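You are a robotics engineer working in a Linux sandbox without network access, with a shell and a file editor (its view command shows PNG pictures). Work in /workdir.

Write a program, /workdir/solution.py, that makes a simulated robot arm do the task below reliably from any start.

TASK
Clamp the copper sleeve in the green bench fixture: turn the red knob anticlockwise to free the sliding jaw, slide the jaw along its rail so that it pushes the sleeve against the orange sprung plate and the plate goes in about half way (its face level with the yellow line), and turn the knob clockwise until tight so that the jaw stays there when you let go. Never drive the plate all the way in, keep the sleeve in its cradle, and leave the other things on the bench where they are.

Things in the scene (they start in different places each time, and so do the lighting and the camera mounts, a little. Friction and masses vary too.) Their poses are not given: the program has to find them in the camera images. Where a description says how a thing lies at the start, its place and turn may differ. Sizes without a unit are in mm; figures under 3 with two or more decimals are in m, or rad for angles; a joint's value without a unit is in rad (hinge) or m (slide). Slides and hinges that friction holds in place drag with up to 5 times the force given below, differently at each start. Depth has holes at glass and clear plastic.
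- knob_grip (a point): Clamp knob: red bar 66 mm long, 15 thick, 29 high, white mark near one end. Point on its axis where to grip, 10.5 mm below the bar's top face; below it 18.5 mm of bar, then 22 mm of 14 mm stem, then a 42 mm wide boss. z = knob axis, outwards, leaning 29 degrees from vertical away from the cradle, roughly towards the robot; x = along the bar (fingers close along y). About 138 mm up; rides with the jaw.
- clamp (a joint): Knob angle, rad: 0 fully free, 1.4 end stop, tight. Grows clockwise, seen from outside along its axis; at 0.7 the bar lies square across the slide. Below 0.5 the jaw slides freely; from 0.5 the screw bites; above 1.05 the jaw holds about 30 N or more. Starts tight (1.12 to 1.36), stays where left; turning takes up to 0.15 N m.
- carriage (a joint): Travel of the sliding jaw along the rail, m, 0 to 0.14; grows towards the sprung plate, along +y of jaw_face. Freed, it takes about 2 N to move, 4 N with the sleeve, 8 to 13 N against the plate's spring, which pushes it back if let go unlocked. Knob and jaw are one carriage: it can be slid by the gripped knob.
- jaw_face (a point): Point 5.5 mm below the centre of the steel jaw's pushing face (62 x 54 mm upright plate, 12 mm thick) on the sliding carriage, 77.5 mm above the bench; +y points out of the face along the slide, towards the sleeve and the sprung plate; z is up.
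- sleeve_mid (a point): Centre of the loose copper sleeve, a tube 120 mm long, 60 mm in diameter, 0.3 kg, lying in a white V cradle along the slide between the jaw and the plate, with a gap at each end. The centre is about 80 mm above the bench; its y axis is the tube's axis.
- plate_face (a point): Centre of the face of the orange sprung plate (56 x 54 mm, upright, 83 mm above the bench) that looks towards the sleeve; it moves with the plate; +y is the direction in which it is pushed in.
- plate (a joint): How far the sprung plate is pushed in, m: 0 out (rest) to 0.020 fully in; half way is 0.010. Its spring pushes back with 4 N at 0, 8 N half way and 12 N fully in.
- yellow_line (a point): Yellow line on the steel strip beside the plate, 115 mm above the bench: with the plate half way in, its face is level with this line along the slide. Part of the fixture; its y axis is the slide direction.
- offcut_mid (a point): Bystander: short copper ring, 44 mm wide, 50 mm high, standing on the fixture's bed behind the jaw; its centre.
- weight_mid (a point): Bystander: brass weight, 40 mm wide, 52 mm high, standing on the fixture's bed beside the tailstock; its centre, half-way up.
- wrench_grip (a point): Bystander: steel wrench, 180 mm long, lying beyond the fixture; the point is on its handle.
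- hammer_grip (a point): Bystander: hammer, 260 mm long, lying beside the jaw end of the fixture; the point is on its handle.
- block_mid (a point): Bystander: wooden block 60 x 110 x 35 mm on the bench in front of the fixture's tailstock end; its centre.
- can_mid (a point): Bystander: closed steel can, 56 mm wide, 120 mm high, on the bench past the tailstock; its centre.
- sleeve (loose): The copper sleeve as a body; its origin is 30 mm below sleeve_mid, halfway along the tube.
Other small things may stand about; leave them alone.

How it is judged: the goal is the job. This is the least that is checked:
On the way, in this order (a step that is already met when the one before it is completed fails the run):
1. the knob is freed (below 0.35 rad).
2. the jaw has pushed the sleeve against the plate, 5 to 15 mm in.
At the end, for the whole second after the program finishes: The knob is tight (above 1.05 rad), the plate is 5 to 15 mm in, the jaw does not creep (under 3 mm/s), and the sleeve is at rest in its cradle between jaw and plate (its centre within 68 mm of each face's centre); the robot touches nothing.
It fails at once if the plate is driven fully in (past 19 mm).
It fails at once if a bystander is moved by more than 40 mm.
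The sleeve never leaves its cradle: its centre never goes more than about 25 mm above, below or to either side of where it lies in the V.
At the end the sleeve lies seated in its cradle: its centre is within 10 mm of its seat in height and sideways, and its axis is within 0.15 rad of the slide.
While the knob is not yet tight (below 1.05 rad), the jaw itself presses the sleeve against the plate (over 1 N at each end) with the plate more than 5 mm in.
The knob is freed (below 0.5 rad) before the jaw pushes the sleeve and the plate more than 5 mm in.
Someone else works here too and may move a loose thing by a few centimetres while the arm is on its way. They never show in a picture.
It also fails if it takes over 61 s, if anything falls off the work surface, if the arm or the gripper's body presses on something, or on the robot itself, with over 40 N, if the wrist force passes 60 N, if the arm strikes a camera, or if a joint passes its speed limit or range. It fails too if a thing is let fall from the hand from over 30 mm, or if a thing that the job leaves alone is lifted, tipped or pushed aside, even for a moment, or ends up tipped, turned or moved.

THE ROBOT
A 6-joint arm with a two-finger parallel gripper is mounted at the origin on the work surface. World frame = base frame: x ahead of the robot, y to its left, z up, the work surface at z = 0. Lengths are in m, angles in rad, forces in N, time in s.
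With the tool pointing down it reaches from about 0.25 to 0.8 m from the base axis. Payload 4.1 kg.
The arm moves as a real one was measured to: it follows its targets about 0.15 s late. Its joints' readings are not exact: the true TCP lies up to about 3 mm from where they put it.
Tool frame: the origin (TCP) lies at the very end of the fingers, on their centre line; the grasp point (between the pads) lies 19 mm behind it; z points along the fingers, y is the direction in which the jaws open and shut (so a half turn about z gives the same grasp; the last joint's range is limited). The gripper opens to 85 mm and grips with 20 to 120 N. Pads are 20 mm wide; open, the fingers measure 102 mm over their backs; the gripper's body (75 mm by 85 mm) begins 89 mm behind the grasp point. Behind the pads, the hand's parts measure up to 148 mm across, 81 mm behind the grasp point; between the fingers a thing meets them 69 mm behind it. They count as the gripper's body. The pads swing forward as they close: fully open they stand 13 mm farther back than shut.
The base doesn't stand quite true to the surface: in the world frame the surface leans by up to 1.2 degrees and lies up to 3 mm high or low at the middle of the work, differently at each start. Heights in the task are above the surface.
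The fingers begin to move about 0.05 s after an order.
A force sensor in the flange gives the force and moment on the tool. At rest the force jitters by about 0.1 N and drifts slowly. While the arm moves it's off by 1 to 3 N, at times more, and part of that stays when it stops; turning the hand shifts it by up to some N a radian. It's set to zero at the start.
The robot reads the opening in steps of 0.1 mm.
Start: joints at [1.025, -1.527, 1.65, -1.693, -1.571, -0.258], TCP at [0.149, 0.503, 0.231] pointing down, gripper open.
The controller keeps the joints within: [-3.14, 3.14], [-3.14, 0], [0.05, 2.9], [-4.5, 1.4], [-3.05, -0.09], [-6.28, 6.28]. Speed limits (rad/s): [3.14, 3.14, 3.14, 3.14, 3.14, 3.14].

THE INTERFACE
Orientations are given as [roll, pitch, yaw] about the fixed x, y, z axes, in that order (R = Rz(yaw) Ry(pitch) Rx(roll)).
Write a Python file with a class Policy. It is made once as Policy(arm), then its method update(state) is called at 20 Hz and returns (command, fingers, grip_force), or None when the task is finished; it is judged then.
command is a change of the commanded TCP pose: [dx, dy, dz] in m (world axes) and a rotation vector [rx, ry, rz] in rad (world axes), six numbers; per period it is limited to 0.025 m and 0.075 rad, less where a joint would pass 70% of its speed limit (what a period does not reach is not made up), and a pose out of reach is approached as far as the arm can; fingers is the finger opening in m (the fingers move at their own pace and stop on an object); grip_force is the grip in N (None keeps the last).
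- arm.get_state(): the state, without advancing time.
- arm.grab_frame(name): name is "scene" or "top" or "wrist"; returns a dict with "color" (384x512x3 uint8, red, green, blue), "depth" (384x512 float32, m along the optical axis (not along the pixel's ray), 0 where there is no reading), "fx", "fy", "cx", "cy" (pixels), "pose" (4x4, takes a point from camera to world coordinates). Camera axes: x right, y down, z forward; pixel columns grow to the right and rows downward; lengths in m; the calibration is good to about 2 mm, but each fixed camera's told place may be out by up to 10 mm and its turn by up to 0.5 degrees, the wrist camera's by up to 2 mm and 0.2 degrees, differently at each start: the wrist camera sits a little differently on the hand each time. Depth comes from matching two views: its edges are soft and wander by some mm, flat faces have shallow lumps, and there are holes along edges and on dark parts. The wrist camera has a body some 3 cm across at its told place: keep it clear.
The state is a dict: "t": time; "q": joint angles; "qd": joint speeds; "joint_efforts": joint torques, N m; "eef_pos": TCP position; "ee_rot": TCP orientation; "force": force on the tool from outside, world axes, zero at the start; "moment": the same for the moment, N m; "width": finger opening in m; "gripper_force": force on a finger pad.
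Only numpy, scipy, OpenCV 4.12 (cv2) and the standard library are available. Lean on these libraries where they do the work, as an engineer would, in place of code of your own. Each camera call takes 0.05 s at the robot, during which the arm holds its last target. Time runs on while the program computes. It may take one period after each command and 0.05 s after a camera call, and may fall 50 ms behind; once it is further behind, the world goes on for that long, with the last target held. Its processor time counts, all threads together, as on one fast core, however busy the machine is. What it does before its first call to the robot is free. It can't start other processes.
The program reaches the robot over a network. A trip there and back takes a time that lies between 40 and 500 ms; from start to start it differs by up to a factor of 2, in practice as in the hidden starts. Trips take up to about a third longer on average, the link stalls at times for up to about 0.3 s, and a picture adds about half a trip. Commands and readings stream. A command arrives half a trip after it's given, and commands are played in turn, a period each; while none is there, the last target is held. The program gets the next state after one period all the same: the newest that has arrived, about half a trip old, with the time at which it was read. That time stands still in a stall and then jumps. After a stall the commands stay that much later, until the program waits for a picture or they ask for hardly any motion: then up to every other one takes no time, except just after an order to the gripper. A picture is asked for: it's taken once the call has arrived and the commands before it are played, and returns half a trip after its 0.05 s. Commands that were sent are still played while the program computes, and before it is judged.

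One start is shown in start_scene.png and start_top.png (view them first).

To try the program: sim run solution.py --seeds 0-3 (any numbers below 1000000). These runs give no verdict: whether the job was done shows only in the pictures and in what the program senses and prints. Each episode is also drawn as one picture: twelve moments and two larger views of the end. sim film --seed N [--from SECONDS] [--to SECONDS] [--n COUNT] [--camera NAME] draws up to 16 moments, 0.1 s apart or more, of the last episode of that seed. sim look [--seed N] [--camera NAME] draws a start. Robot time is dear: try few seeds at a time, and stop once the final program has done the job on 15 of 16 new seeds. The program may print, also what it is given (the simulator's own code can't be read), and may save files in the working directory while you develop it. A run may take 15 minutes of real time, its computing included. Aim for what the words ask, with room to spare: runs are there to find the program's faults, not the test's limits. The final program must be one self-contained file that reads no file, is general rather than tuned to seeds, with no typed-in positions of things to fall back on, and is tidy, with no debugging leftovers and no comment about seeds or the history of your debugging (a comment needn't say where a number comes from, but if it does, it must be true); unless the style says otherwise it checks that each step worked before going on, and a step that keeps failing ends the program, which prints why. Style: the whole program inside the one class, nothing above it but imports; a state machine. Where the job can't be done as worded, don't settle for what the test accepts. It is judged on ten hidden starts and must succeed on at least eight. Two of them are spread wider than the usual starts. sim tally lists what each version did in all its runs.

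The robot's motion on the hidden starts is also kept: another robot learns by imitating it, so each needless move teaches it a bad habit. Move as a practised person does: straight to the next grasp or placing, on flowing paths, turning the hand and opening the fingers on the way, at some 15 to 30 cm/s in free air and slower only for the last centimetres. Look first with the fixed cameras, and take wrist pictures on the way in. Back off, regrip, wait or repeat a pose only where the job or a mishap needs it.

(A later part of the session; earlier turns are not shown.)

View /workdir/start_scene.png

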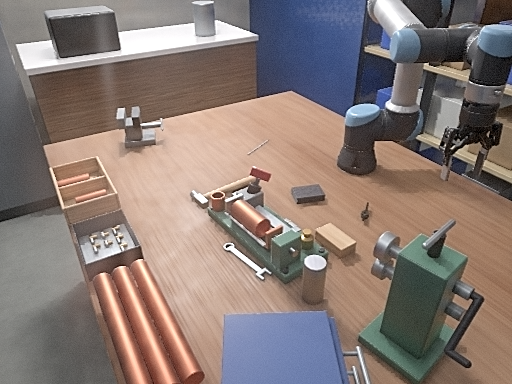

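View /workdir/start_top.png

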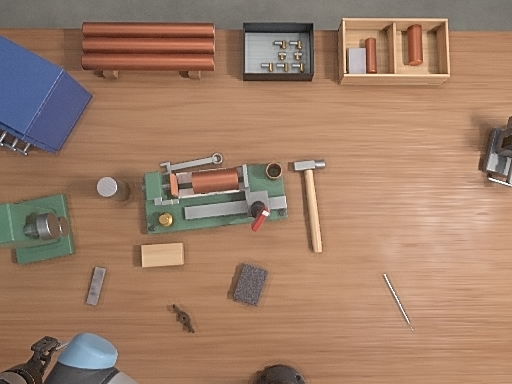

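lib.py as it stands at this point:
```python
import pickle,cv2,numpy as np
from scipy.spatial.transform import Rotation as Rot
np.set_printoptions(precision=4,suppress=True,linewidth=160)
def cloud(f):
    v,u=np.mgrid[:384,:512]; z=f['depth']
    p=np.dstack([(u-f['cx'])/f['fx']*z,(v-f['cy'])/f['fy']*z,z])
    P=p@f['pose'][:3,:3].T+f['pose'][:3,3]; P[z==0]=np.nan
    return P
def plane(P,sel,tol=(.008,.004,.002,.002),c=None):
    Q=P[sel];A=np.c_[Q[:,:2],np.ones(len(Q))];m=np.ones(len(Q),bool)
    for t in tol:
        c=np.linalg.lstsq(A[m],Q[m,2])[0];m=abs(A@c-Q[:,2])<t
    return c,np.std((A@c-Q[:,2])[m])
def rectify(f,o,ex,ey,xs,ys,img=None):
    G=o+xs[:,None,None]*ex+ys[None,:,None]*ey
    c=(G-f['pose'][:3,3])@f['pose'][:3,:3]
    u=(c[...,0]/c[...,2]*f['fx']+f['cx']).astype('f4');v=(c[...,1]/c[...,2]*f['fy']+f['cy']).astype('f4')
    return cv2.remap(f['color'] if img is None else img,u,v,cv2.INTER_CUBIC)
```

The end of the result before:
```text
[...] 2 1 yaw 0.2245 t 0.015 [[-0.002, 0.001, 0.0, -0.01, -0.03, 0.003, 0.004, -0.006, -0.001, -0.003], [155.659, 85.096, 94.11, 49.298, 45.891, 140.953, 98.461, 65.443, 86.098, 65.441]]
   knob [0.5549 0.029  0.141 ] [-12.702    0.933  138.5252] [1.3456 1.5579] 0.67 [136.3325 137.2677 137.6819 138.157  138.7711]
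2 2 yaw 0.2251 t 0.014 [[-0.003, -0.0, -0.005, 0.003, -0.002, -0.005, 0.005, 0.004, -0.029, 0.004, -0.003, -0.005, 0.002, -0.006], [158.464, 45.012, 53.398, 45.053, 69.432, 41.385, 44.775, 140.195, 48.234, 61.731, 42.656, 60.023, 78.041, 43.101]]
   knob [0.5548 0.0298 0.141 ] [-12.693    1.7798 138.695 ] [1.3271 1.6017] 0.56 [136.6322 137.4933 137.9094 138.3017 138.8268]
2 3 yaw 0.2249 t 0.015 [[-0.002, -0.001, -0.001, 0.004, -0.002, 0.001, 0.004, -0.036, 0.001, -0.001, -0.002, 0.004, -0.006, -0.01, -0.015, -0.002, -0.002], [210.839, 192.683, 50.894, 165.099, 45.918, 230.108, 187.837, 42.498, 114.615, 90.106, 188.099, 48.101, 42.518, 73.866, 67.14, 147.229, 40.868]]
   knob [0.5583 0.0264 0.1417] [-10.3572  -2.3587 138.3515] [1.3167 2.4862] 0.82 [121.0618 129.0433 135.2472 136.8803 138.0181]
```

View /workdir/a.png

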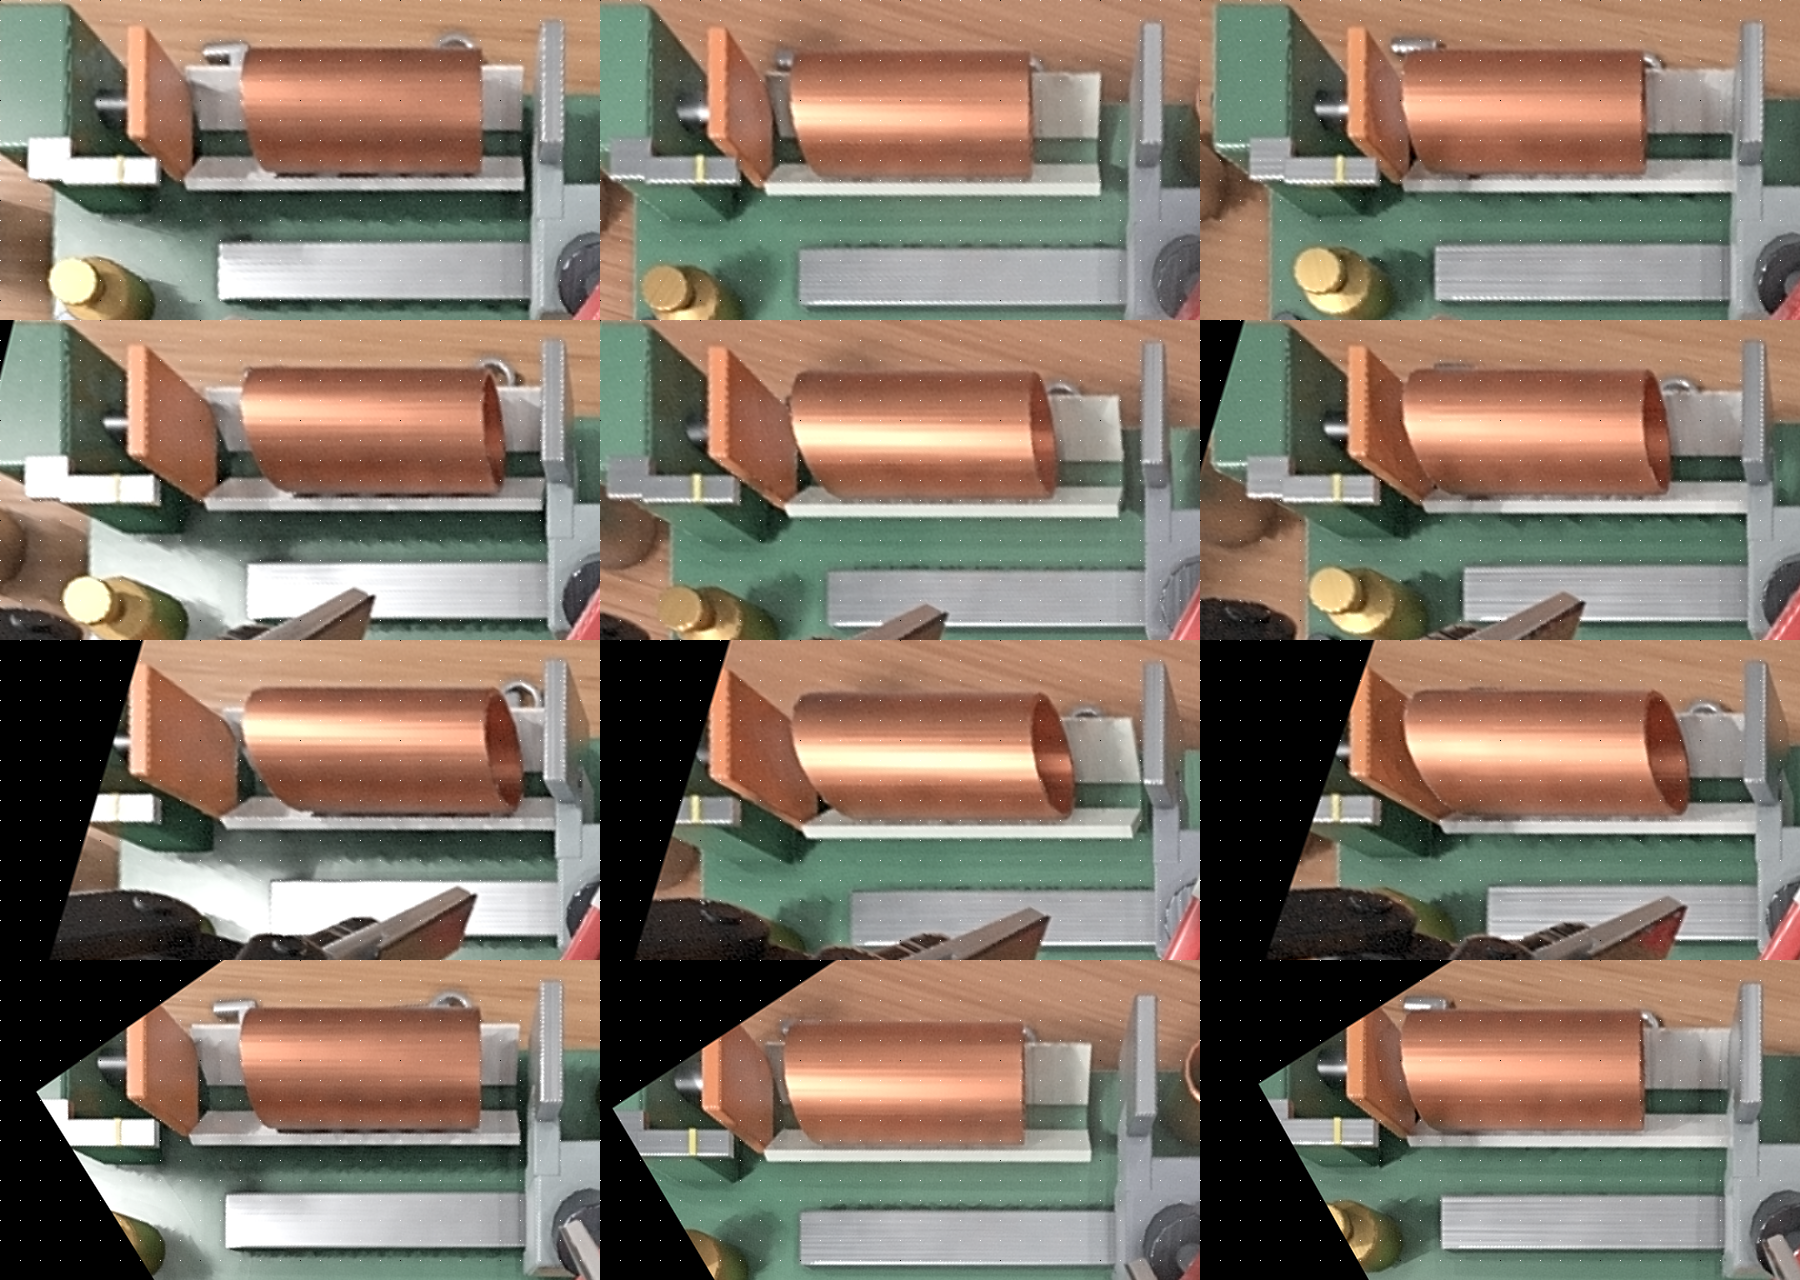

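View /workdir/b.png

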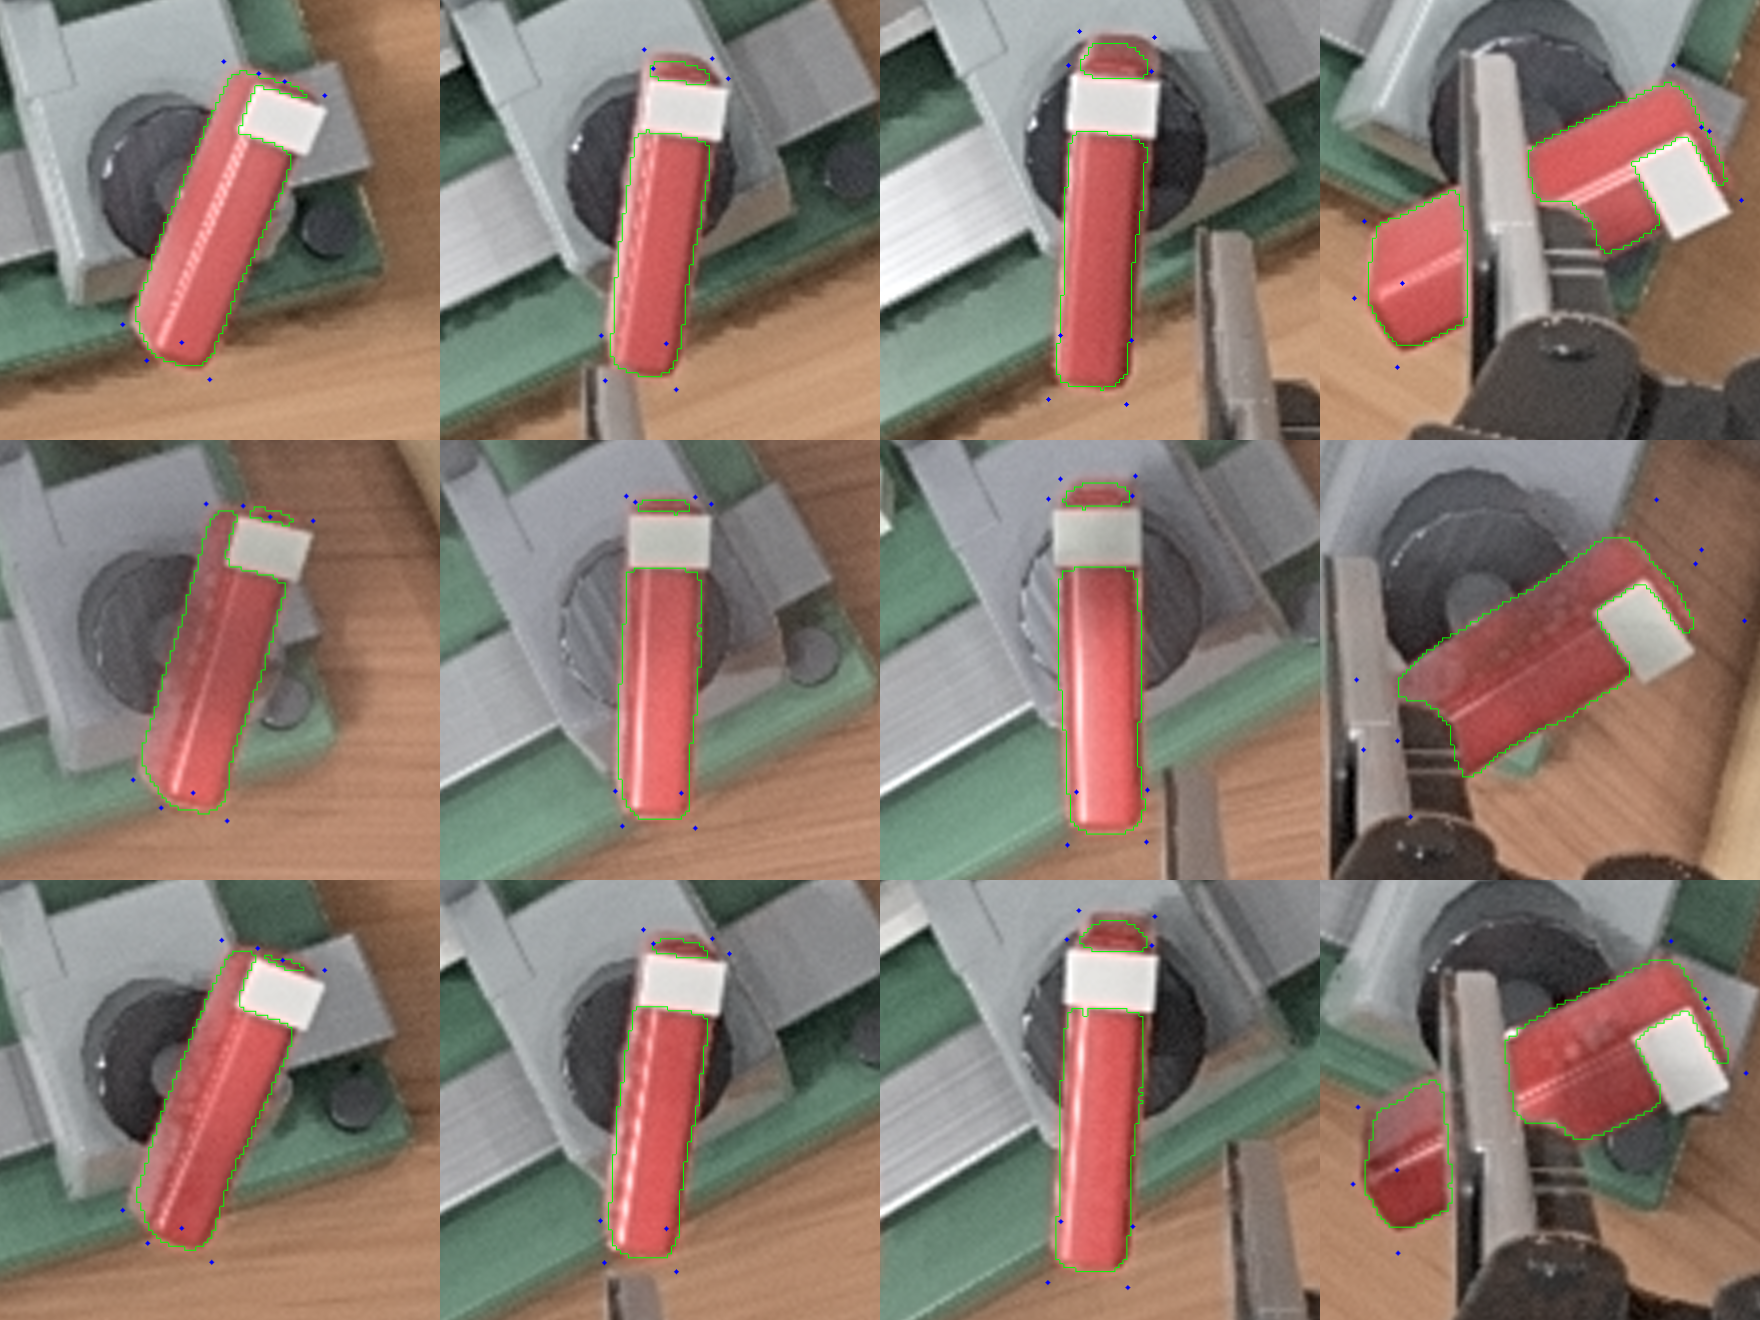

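```bash
cd /workdir; cat > t4.py <<'E'
from lib import *
C=np.array([[-0.0002,-0.9679,-0.2514,0.074],[1,0,0,.0228],[0,-.2514,.9679,-.1889],[0,0,0,1]])
def view(a,off,pts):
    A=Rot.from_euler('y',-.5);R=A*Rot.from_euler('z',.7-a)*Rot.from_euler('x',np.pi)
    T=np.eye(4);T[:3,:3]=R.as_matrix();T[:3,3]=A.apply(off);T=T@C
    c=(np.array(pts)-T[:3,3])@T[:3,:3];return (c[:,:2]/c[:,2:]*345+[256,195]).round().tolist(),((A*Rot.from_euler('z',-.54)).inv().apply(T[:3,3])).round(3)
pts=lambda t:[[.075,.15+t,-.023],[.098,.158+t,-.028],[.12,.158+t,-.028],[.12,.175+t,-.028],[0,0,.01],[-.03,.015,0]]
for a in(.15,.2,.25,.3,.4,.7,1.3):print(a,view(a,[0,0,-.019],pts(0)))
for z in(.04,.06,.08):print('ret',z,view(1.32,[0,0,z],pts(0)))
for a,o in[(1.0,[0,.1,.12]),(1.2,[0,.04,.1]),(1.1,[-.03,.06,.1]),(1.0,[-.03,.06,.1]),(.9,[-.03,.06,.09]),(1.0,[-.04,.07,.11])]:print(a,o,view(a,o,pts(.1)))
E
python3 t4.py
cat >> t3.py <<'E'
for j,im in enumerate(rows):
    g=im.astype(float); y=300-np.arange(600)*.5
    pr=np.median(g[35:120].mean(2)[::3],0)
    if j%4<3: print(j,pr[532:572:1].round().astype(int).tolist())
E
python3 t3.py | tail -9
```

```text
0.15 ([[52.0, 17.0], [65.0, -11.0], [86.0, -34.0], [61.0, -50.0], [216.0, 249.0], [158.0, 288.0]], array([0.054, 0.055, 0.17 ]))
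0.2 ([[43.0, 26.0], [55.0, -2.0], [75.0, -26.0], [50.0, -41.0], [215.0, 249.0], [159.0, 291.0]], array([0.057, 0.052, 0.17 ]))
0.25 ([[34.0, 36.0], [45.0, 7.0], [64.0, -18.0], [38.0, -31.0], [215.0, 249.0], [161.0, 293.0]], array([0.06 , 0.049, 0.17 ]))
0.3 ([[27.0, 46.0], [36.0, 17.0], [53.0, -9.0], [28.0, -20.0], [214.0, 248.0], [163.0, 295.0]], array([0.062, 0.046, 0.17 ]))
0.4 ([[13.0, 67.0], [21.0, 38.0], [35.0, 11.0], [9.0, 3.0], [213.0, 248.0], [167.0, 299.0]], array([0.066, 0.04 , 0.17 ]))
0.7 ([[-11.0, 136.0], [-10.0, 108.0], [-5.0, 79.0], [-29.0, 79.0], [211.0, 248.0], [182.0, 309.0]], array([0.075, 0.018, 0.17 ]))
1.3 ([[8.0, 269.0], [-2.0, 247.0], [-10.0, 223.0], [-26.0, 234.0], [205.0, 249.0], [216.0, 316.0]], array([ 0.072, -0.027,  0.17 ]))
ret 0.04 ([[56.0, 242.0], [46.0, 225.0], [38.0, 206.0], [25.0, 216.0], [218.0, 214.0], [227.0, 264.0]], array([ 0.072, -0.029,  0.229]))
ret 0.06 ([[68.0, 233.0], [58.0, 218.0], [50.0, 200.0], [38.0, 209.0], [221.0, 205.0], [229.0, 252.0]], array([ 0.072, -0.029,  0.249]))
ret 0.08 ([[79.0, 226.0], [69.0, 212.0], [61.0, 195.0], [49.0, 204.0], [223.0, 198.0], [231.0, 242.0]], array([ 0.072, -0.029,  0.269]))
1.0 [0, 0.1, 0.12] ([[86.0, 169.0], [79.0, 153.0], [77.0, 136.0], [63.0, 140.0], [338.0, 153.0], [331.0, 192.0]], array([0.026, 0.081, 0.309]))
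1.2 [0, 0.04, 0.1] ([[36.0, 229.0], [29.0, 214.0], [24.0, 196.0], [12.0, 203.0], [268.0, 169.0], [270.0, 211.0]], array([0.054, 0.014, 0.289]))
1.1 [-0.03, 0.06, 0.1] ([[29.0, 176.0], [23.0, 161.0], [20.0, 143.0], [6.0, 149.0], [280.0, 129.0], [277.0, 173.0]], array([0.02 , 0.024, 0.289]))
1.0 [-0.03, 0.06, 0.1] ([[28.0, 156.0], [22.0, 140.0], [20.0, 121.0], [6.0, 126.0], [286.0, 135.0], [280.0, 178.0]], array([0.021, 0.031, 0.289]))
0.9 [-0.03, 0.06, 0.09] ([[21.0, 136.0], [17.0, 119.0], [17.0, 99.0], [1.0, 103.0], [293.0, 143.0], [282.0, 186.0]], array([0.021, 0.039, 0.279]))
1.0 [-0.04, 0.07, 0.11] ([[38.0, 142.0], [33.0, 127.0], [31.0, 109.0], [16.0, 114.0], [294.0, 119.0], [287.0, 161.0]], array([0.007, 0.035, 0.299]))
0 [146, 145, 144, 143, 145, 150, 154, 155, 159, 169, 194, 209, 200, 181, 169, 167, 167, 166, 166, 167, 170, 173, 172, 170, 172, 171, 170, 168, 173, 180, 172, 152, 133, 140, 145, 148, 149, 147, 146, 145]
1 [147, 147, 145, 144, 143, 143, 143, 142, 146, 153, 173, 191, 200, 187, 172, 166, 165, 167, 170, 171, 167, 164, 163, 162, 162, 162, 163, 167, 175, 184, 180, 158, 126, 117, 116, 119, 120, 119, 119, 122]
2 [138, 139, 139, 139, 141, 143, 143, 142, 142, 134, 138, 152, 176, 193, 206, 194, 183, 178, 176, 182, 186, 185, 177, 171, 169, 169, 169, 171, 177, 183, 182, 186, 174, 148, 125, 109, 106, 107, 109, 110]
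4 [141, 141, 141, 139, 136, 136, 136, 133, 128, 125, 131, 146, 164, 176, 179, 179, 177, 177, 176, 175, 175, 175, 176, 176, 177, 177, 177, 176, 164, 143, 123, 118, 125, 132, 132, 134, 134, 133, 131, 130]
5 [110, 112, 112, 111, 110, 108, 105, 107, 113, 121, 130, 138, 148, 159, 163, 164, 166, 167, 167, 166, 165, 166, 169, 171, 171, 171, 173, 177, 176, 162, 137, 114, 104, 104, 107, 108, 110, 109, 119, 125]
6 [145, 145, 139, 135, 125, 117, 115, 116, 117, 116, 124, 133, 137, 144, 151, 155, 157, 160, 160, 161, 160, 159, 159, 163, 165, 164, 164, 167, 173, 174, 166, 146, 121, 105, 100, 98, 100, 100, 101, 100]
8 [149, 147, 146, 149, 151, 150, 151, 146, 143, 137, 137, 139, 147, 154, 157, 158, 156, 160, 165, 171, 175, 178, 179, 182, 181, 175, 172, 176, 185, 177, 151, 124, 121, 130, 134, 135, 137, 136, 139, 139]
9 [149, 150, 148, 149, 151, 152, 151, 152, 151, 147, 138, 132, 135, 141, 145, 145, 147, 147, 148, 150, 150, 151, 152, 153, 152, 150, 148, 150, 162, 176, 176, 147, 112, 101, 106, 108, 108, 108, 111, 119]
10 [146, 147, 147, 146, 146, 147, 147, 147, 147, 148, 149, 148, 144, 139, 140, 144, 145, 146, 147, 148, 148, 148, 148, 148, 148, 147, 146, 144, 144, 147, 160, 173, 157, 128, 106, 100, 101, 103, 105, 106]
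```

```bash
cd /workdir; cat > solution.py <<'E'
import itertools
from collections import deque
from types import SimpleNamespace

import cv2
import numpy as np
from scipy import ndimage
from scipy.interpolate import BPoly
from scipy.optimize import least_squares
from scipy.spatial.transform import Rotation


class Policy:
    """Clamps the sleeve with one grip on the knob: free it, slide the jaw, tighten it.

    A state machine. Each state is a method that checks the step before it, queues the next
    motion and returns the next state, which runs once that motion has been sent.

    The fixture frame has its origin on the bench under the knob, x across the slide towards
    the cradle, y along the slide towards the plate and z up. Units are m, rad, N and s.
    """

    PERIOD = 0.05
    MAX_TRIES = 3

    # The fixture's dimensions
    BAR_SIZE = np.array([0.066, 0.015, 0.029])
    GRIP_BELOW_TOP = 0.0105
    KNOB_HEIGHT = 0.138
    KNOB_LEAN = np.radians(29)
    JAW_AHEAD_OF_KNOB = 0.030
    SLEEVE_LENGTH = 0.120
    PLATE_TOP = 0.110
    PLATE_THICKNESS = 0.008
    PLATE_BAND = (0.097, 0.113)  # x range over which the plate's edge is read
    LINE_HEIGHT = 0.115
    LINE_BAND = (0.072, 0.080)  # x range over which the yellow line is read
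    HALF_WAY = 0.010

    # Knob angles
    FREE, SLACK, SQUARE, LOOKING, TIGHT_ENOUGH, TIGHT = 0.2, 0.37, 0.7, 1.1, 1.15, 1.33

    # The hand
    PAD_BEHIND_TCP = 0.019
    OPENING = 0.042
    GRIP_FORCE = 60.0
    LOOK_OFFSET = np.array([-0.01, 0.08, 0.12])  # of the TCP, in the knob's leaning frame
    CLEAR = 0.07

    # Limits
    AIM_TOLERANCE = 0.0015
    END_TOLERANCE = 0.003
    FORCE_LIMIT = 40.0
    TORQUE_LIMIT = 1.8

    def __init__(self, arm):
        self.arm = arm
        self.state = self.survey
        self.path = deque()
        self.tries = {}
        self.now = None
        self.pos = self.rot = None
        self.fingers = self.OPENING

    def update(self, state):
        self.now = state
        if self.pos is None:
            self.pos = np.array(state["eef_pos"])
            self.rot = Rotation.from_euler("xyz", state["ee_rot"])
        while self.state and not self.path:
            self.state = self.state()
        if not self.path:
            return None
        step, turn = self.path.popleft()
        self.pos = self.pos + step
        self.rot = Rotation.from_rotvec(turn) * self.rot
        return np.r_[step, turn], self.fingers, self.GRIP_FORCE

    # ------------------------------------------------------------------ states

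    def survey(self):
        found = self.find_fixture(self.picture("top"))
        self.origin, self.axes, self.knob = found
        self.move(self.knob + self.leaning().apply(self.LOOK_OFFSET), self.hand_rot(self.LOOKING),
                  speed=0.28, ramps=(0.5, 0.6))
        return self.look

    def look(self):
        view = self.picture("wrist")
        self.refine_axes(view)
        self.knob, self.angle = self.fit_knob(view)
        face, line = self.read_gauge(view)
        self.line = line
        travel = line - self.SLEEVE_LENGTH - self.JAW_AHEAD_OF_KNOB - self.along(self.knob)
        self.travel = travel
        print(f"knob at {self.angle:.2f} rad, jaw to go {travel * 1000:.1f} mm, plate {1000*(face-line)+10:.1f}")
        axis = self.leaning().apply([0, 0, 1])
        end = self.knob - self.PAD_BEHIND_TCP * axis
        self.move(end, self.hand_rot(self.angle), speed=0.2, ramps=(0.3, 0.8),
                  via=[end + 0.10 * axis, end + 0.06 * axis])
        return self.grip

    def grip(self):
        self.fingers = 0.0
        self.hold(20)
        return self.free

    def free(self):
        self.move(self.pos, self.hand_rot(self.FREE))
        self.hold(8)
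        return self.slide

    def slide(self):
        self.move(self.pos + self.travel * self.axes[:, 1], self.hand_rot(self.SLACK), speed=0.08, ramps=(0.3, 1.0))
        self.hold(3)
        return self.gauge

    def gauge(self):
        face, line = self.read_gauge(self.picture("wrist"))
        print('gauge', 1000*(face-line)+10, 1000*(line-self.line))
        self.move(self.pos, self.hand_rot(self.TIGHT))
        self.hold(8)
        return self.release

    def release(self):
        self.fingers = self.OPENING
        self.hold(12)
        return self.retreat

    def retreat(self):
        self.move(self.pos + self.leaning().apply([0, 0, self.CLEAR + self.PAD_BEHIND_TCP]), self.rot, speed=0.2)
        return self.verify

    def verify(self):
        view = self.picture("wrist")
        face, line = self.read_gauge(view)
        self.knob = self.knob + self.travel * self.axes[:, 1]
        knob, angle = self.fit_knob(view)
        print('end', 1000*(face-line)+10, 1000*(line-self.line), angle, (knob-self.knob)@self.axes*1000)
        return None

    # ------------------------------------------------------------------ motion

    def leaning(self):
        """The knob's frame with the bar square across the slide: z is the knob's axis."""
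        return Rotation.from_matrix(self.axes) * Rotation.from_euler("y", -self.KNOB_LEAN)

    def hand_rot(self, angle):
        """The hand's orientation when it holds the knob at this angle."""
        return self.leaning() * Rotation.from_euler("ZX", [self.SQUARE - angle, np.pi])

    def along(self, point):
        return (point - self.origin) @ self.axes[:, 1]

    def hold(self, periods=1):
        self.path.extend([(np.zeros(3), np.zeros(3))] * periods)

    def move(self, pos, rot, speed=0.2, spin=1.2, ramps=(0.3, 0.3), via=()):
        """Queues a smooth move along the Bezier curve that has the control points via."""
        points = np.array([self.pos, *via, pos])
        curve = BPoly(points[:, None], [0, 1])(np.linspace(0, 1, 100))
        arc = np.r_[0, np.cumsum(np.linalg.norm(np.diff(curve, axis=0), axis=1))]
        turn = (rot * self.rot.inv()).as_rotvec()
        duration = max(arc[-1] / speed, np.linalg.norm(turn) / spin) + sum(ramps) / 2
        t = (np.arange(np.ceil(duration / self.PERIOD)) + 0.5) * self.PERIOD
        ease = np.clip([t / ramps[0], t[::-1] / ramps[1]], 0, 1)
        pace = np.prod(np.sin(ease * np.pi / 2) ** 2, axis=0)
        share = pace / pace.sum()
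        reached = np.r_[0, np.cumsum(share)] * arc[-1]
        places = np.column_stack([np.interp(reached, arc, c) for c in curve.T])
        self.path.extend(zip(np.diff(places, axis=0), np.outer(share, turn)))

    # ------------------------------------------------------------------ vision

    def picture(self, camera):
        """Takes a picture and works out each pixel's ray and world point (NaN without depth)."""
        frame = self.arm.grab_frame(camera)
        view = SimpleNamespace(
            color=frame["color"], eye=frame["pose"][:3, 3], axes=frame["pose"][:3, :3],
            focal=np.array([frame["fx"], frame["fy"]]), centre=np.array([frame["cx"], frame["cy"]]))
        depth = np.where(frame["depth"] > 0, frame["depth"], np.nan)
        pixels = np.dstack(np.indices(depth.shape)[::-1])
        view.points = view.eye + self.rays(view, pixels) * depth[..., None]
        r, g, b = cv2.split(view.color.astype(np.float32))
        view.redness = r - g - 1.5 * np.maximum(g - b, 0)
        view.green = (g > r + 3) & (g > b)
        return view

    @staticmethod
    def rays(view, pixels):
        return (pixels - view.centre) / view.focal @ view.axes[:, :2].T + view.axes[:, 2]

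    @staticmethod
    def project(view, points):
        seen = (points - view.eye) @ view.axes
        return seen[..., :2] / seen[..., 2:] * view.focal + view.centre

    @staticmethod
    def upright_axes(slide, up):
        across = np.cross(slide, up)
        across /= np.linalg.norm(across)
        return np.column_stack([across, np.cross(up, across), up])

    def find_fixture(self, view):
        """Rough fixture frame and knob place: a red thing at knob height beside a green bed."""
        height = view.points[..., 2]
        beds, _ = ndimage.label(cv2.morphologyEx(view.green.astype(np.uint8), cv2.MORPH_CLOSE, np.ones((9, 9))))
        beds[~(view.green & (height < 0.06))] = 0
        reds, count = ndimage.label((view.redness > 35) & (np.abs(height - self.KNOB_HEIGHT) < 0.04), np.ones((3, 3)))
        sizes = np.bincount(reds.ravel())[1:]
        for label in 1 + np.argsort(-sizes)[:5]:
            knob = np.median(view.points[reds == label], axis=0)
            distance = np.linalg.norm(view.points[..., :2] - knob[:2], axis=2)
            near = beds[(beds > 0) & (distance < 0.15)]
            if sizes[label - 1] < 15 or len(near) < 100:
                continue
            bed = view.points[(beds == np.bincount(near).argmax()) & (distance < 0.36)]
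            box = cv2.boxPoints(cv2.minAreaRect(bed[:, :2].astype(np.float32)))
            slide = max(box[1] - box[0], box[2] - box[1], key=np.linalg.norm)
            slide = slide * np.sign(slide @ (box.mean(axis=0) - knob[:2]))
            origin = np.r_[knob[:2], 0]
            return origin, self.upright_axes(np.r_[slide, 0], [0, 0, 1]), origin + [0, 0, self.KNOB_HEIGHT]
        return None

    def refine_axes(self, view):
        """Levels the fixture frame on the bench and lines it up with the rail's and cradle's edges."""
        bench = view.points[::3, ::3].reshape(-1, 3)
        bench = bench[np.abs(bench[:, 2]) < 0.015]
        design = np.c_[bench[:, :2] - self.origin[:2], np.ones(len(bench))]
        keep = np.ones(len(bench), bool)
        for tolerance in (0.008, 0.004, 0.002, 0.002):
            plane = np.linalg.lstsq(design[keep], bench[keep, 2], rcond=None)[0]
            keep = np.abs(design @ plane - bench[:, 2]) < tolerance
        up = np.r_[-plane[:2], 1] / np.hypot(np.hypot(*plane[:2]), 1)
        self.origin = np.r_[self.origin[:2], plane[2]]
        axes = self.upright_axes(self.axes[:, 1], up)

        gray = cv2.cvtColor(view.color, cv2.COLOR_RGB2GRAY)
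        edges = cv2.createLineSegmentDetector().detect(gray)[0].reshape(-1, 2, 2)
        rays = self.rays(view, edges) @ axes
        run = np.diff(rays[..., :2] / rays[..., 2:], axis=1)[:, 0]
        skew = np.arctan(-run[:, 0] / run[:, 1])
        length = np.linalg.norm(edges[:, 1] - edges[:, 0], axis=1)
        col, row = np.clip(edges.mean(axis=1), 0, np.array(gray.shape[::-1]) - 1).astype(int).T
        x, _, z = ((view.points[row, col] - self.origin) @ axes).T
        use = (np.abs(skew) < 0.2) & (length > 40) & (z > 0.015) & (z < 0.08) & (np.abs(x - 0.07) < 0.12)
        if not use.any():
            return False
        skew, weight = skew[use], length[use] ** 2
        agree = np.abs(skew - skew[:, None]) < 0.01
        best = agree[np.argmax(agree @ weight)]
        self.axes = axes @ Rotation.from_euler("z", np.average(skew[best], weights=weight[best])).as_matrix()
        return True

    def fit_knob(self, view):
        """The knob's grip point and angle, from the depth of its top and its red outline."""
        near = np.linalg.norm(view.points - self.knob, axis=2) < 0.07
        core = near & (view.redness > 30) & ((view.points - self.origin) @ self.axes[:, 2] > 0.115)
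        if core.sum() < 200:
            return None
        blobs, _ = ndimage.label(view.redness > 0.45 * np.median(view.redness[core]), np.ones((3, 3)))
        votes = np.bincount(blobs[core], minlength=blobs.max() + 1)
        votes[0] = 0
        mask = (votes > 0.3 * np.bincount(blobs.ravel()))[blobs]
        leaning = self.leaning()
        inner = leaning.inv().apply(view.points[core & ndimage.binary_erosion(mask, iterations=3)])
        level = np.percentile(inner[:, 2], 70) - self.GRIP_BELOW_TOP

        # The outline is compared by its extent in each direction; the bar's edges are rounded.
        bearings = np.linspace(0, 2 * np.pi, 48, endpoint=False)
        directions = np.array([np.cos(bearings), np.sin(bearings)])
        extent = (np.argwhere(mask)[:, ::-1] @ directions).max(axis=0)
        corners = np.array(list(itertools.product((-1, 1), repeat=3))) * (self.BAR_SIZE / 2 - 0.003)
        corners[:, 2] += self.GRIP_BELOW_TOP - self.BAR_SIZE[2] / 2

        def misfit(guess):
            x, y, angle, rounding = guess
            bar = Rotation.from_euler("z", self.SQUARE - angle).apply(corners) + [x, y, level]
            return (self.project(view, leaning.apply(bar)) @ directions).max(axis=0) + rounding - extent

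        fit = least_squares(misfit, [*inner[:, :2].mean(axis=0), self.LOOKING, 2.0],
                            loss="soft_l1", f_scale=0.5, x_scale=[0.001, 0.001, 0.03, 1.0])
        if np.std(fit.fun) > 2.0 or not -1.0 < fit.x[3] < 5.0:
            return None
        return leaning.apply([*fit.x[:2], level]), fit.x[2]

    def profile(self, view, band, height, ys):
        """Red, green and blue along the slide, on a level band of the fixture (NaN out of view)."""
        grid = np.stack(np.meshgrid(np.arange(*band, 0.001), ys, [height], indexing="ij"), axis=-1)[:, :, 0]
        grid[..., 0] += (self.knob - self.origin) @ self.axes[:, 0]
        pixels = self.project(view, self.origin + grid @ self.axes.T).astype(np.float32)
        colors = cv2.remap(view.color.astype(np.float32), pixels, None, cv2.INTER_LINEAR, borderValue=[np.nan] * 3)
        return np.ma.masked_invalid(colors).mean(axis=0).filled(np.nan).T

    def read_gauge(self, view):
        """Where the plate's face and the yellow line lie along the slide (None if not seen)."""
        pitch = 0.00025
        ys = self.along(self.knob) + np.arange(0.12, 0.32, pitch)
        side = round(0.003 / pitch)

        r, g, b = self.profile(view, self.LINE_BAND, self.LINE_HEIGHT, ys)
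        yellow = g - b - np.abs(r - g)
        ridge = np.nan_to_num(yellow - np.maximum(np.roll(yellow, side), np.roll(yellow, -side)))
        line = None
        if ridge.max() > 10:
            peak = (ridge > ridge.max() / 2) & (np.abs(ys - ys[ridge.argmax()]) < 0.003)
            line = np.average(ys[peak], weights=ridge[peak])

        # The plate's back edge stands out against the tailstock; its face is hidden by the sleeve.
        r, g, b = self.profile(view, self.PLATE_BAND, self.PLATE_TOP, ys)
        fall = np.nan_to_num(-ndimage.gaussian_filter1d(r, 3, order=1))
        edge = (np.roll(r - g, side) > 35) & (np.roll(r - g, -side) < 15) & (fall > 0)
        face = None
        if edge.any():
            runs, count = ndimage.label(edge)
            face = ys[np.argmax(fall * (runs == count))] - self.PLATE_THICKNESS
        return face, line
E
cat > hooks.py <<'E'

import pickle as _pk, time as _tm, os as _os
_Base = Policy
class Policy(_Base):
    def __init__(s, arm):
        s.log=[];s.frames=[]
        class A:
            def grab_frame(_, n):
                f=arm.grab_frame(n); s.frames.append((n,s.state.__name__,f,{k:getattr(s,k,None) for k in('origin','axes','knob')},arm.get_state())); return f
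            def get_state(_): return arm.get_state()
        super().__init__(A())
    def update(s, st):
        t=_tm.process_time()
        try: r=super().update(st)
        except Exception:
            s.dump(); raise
        s.log.append((st,s.state.__name__ if s.state else None,s.pos.copy(),s.rot.as_rotvec(),_tm.process_time()-t))
        if r is None: s.dump()
        return r
    def dump(s):
        n='%d_%d'%(_tm.time()%100000,int(abs(s.frames[0][2]['pose'][0,3])*1e6)%1000)
        print('log',n)
        _pk.dump(dict(log=s.log,frames=s.frames,axes=s.axes),open('/workdir/logs/%s.pkl'%n,'wb'))
E
mkdir -p logs; cat > t5.py <<'E'
from lib import *
from solution import Policy
import time
class A:
    def grab_frame(s,n): return s.f
a=A()
for k in range(8):
    d=pickle.load(open(f'data/s{k}.pkl','rb'));p=Policy(a)
    for c in('top','scene'):
        a.f=d[c];t=time.process_time();r=p.find_fixture(p.picture(c));print(k,c,r and (r[2],r[1][:,1]),round(time.process_time()-t,3))
for k in range(3):
    D=pickle.load(open(f'wd/s{k}.pkl','rb'))
    for w in D['w']:
        p=Policy(a);a.f=D['top'];p.origin,p.axes,p.knob=p.find_fixture(p.picture('top'))
        a.f=w;t=time.process_time();v=p.picture('w');p.refine_axes(v);r=p.fit_knob(v)
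        if r: p.knob=r[0]
        print(k,p.axes[:,1],r,np.array(p.read_gauge(v),float)*1000,round(time.process_time()-t,3))
E
OMP_NUM_THREADS=1 python3 t5.py
```

```text
0 top (array([0.5699, 0.0321, 0.138 ]), array([-0.2077,  0.9782,  0.    ])) 0.025
0 scene None 0.015
1 top (array([ 0.5543, -0.041 ,  0.138 ]), array([-0.1183,  0.993 ,  0.    ])) 0.016
1 scene None 0.015
2 top (array([ 0.5238, -0.0976,  0.138 ]), array([ 0.1779,  0.984 , -0.    ])) 0.017
2 scene (array([ 0.5272, -0.1104,  0.138 ]), array([ 0.563 ,  0.8264, -0.    ])) 0.015
3 top (array([ 0.5274, -0.0596,  0.138 ]), array([-0.3298,  0.9441,  0.    ])) 0.015
3 scene (array([ 0.5312, -0.0599,  0.138 ]), array([-0.3331,  0.9429,  0.    ])) 0.016
4 top (array([0.504 , 0.0152, 0.138 ]), array([-0.2967,  0.955 ,  0.    ])) 0.02
4 scene (array([ 0.5102, -0.0016,  0.138 ]), array([-0.5543,  0.8323,  0.    ])) 0.017
5 top (array([ 0.5078, -0.0643,  0.138 ]), array([-0.0533,  0.9986,  0.    ])) 0.016
5 scene None 0.025
6 top (array([ 0.5167, -0.1175,  0.138 ]), array([ 0.0919,  0.9958, -0.    ])) 0.017
6 scene (array([ 0.4973, -0.1126,  0.138 ]), array([ 0.1205,  0.9927, -0.    ])) 0.017
7 top (array([ 0.5369, -0.1016,  0.138 ]), array([-0.1572,  0.9876,  0.    ])) 0.017
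7 scene None 0.016
0 [-0.0859  0.9963  0.008 ] (array([ 0.534 , -0.0451,  0.1348]), np.float64(1.2750571354825224)) [227.2884 236.1772] 0.046
0 [-0.0864  0.9962  0.008 ] (array([ 0.533 , -0.044 ,  0.1348]), np.float64(1.2994828337371318)) [228.5366 237.6918] 0.041
0 [-0.0888  0.996   0.008 ] (array([ 0.5329, -0.0428,  0.1345]), np.float64(1.2879330906318232)) [228.7349 238.2616] 0.041
0 [-0.0854  0.9963  0.0081] (array([ 0.5356, -0.0468,  0.135 ]), np.float64(1.2856422934463032)) [225.6647 234.8416] 0.043
1 [-0.2997  0.954  -0.0004] (array([0.5019, 0.0002, 0.1393]), np.float64(1.2048933731838845)) [224.7393 233.6512] 0.041
1 [-0.2999  0.954  -0.0002] (array([0.5014, 0.0005, 0.1394]), np.float64(1.2210446513900828)) [224.9709 234.2256] 0.04
1 [-0.2986  0.9544 -0.0004] (array([0.5013, 0.0013, 0.1391]), np.float64(1.20241236659824)) [224.963  234.6879] 0.039
1 [-0.3     0.9539 -0.0008] None [222.8895 232.3839] 0.043
2 [-0.2224  0.9749  0.008 ] (array([0.5561, 0.0284, 0.1412]), np.float64(1.3098291504326034)) [219.0702 228.1014] 0.043
2 [-0.2226  0.9749  0.0079] (array([0.5549, 0.029 , 0.141 ]), np.float64(1.3461462350384128)) [219.6302 228.9221] 0.041
2 [-0.2232  0.9747  0.0078] (array([0.5547, 0.0298, 0.141 ]), np.float64(1.3285179823891506)) [219.4727 229.2428] 0.04
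2 [-0.223   0.9748  0.0076] (array([0.5582, 0.0264, 0.1417]), np.float64(1.3149514097682202)) [217.0774 226.4425] 0.037
```

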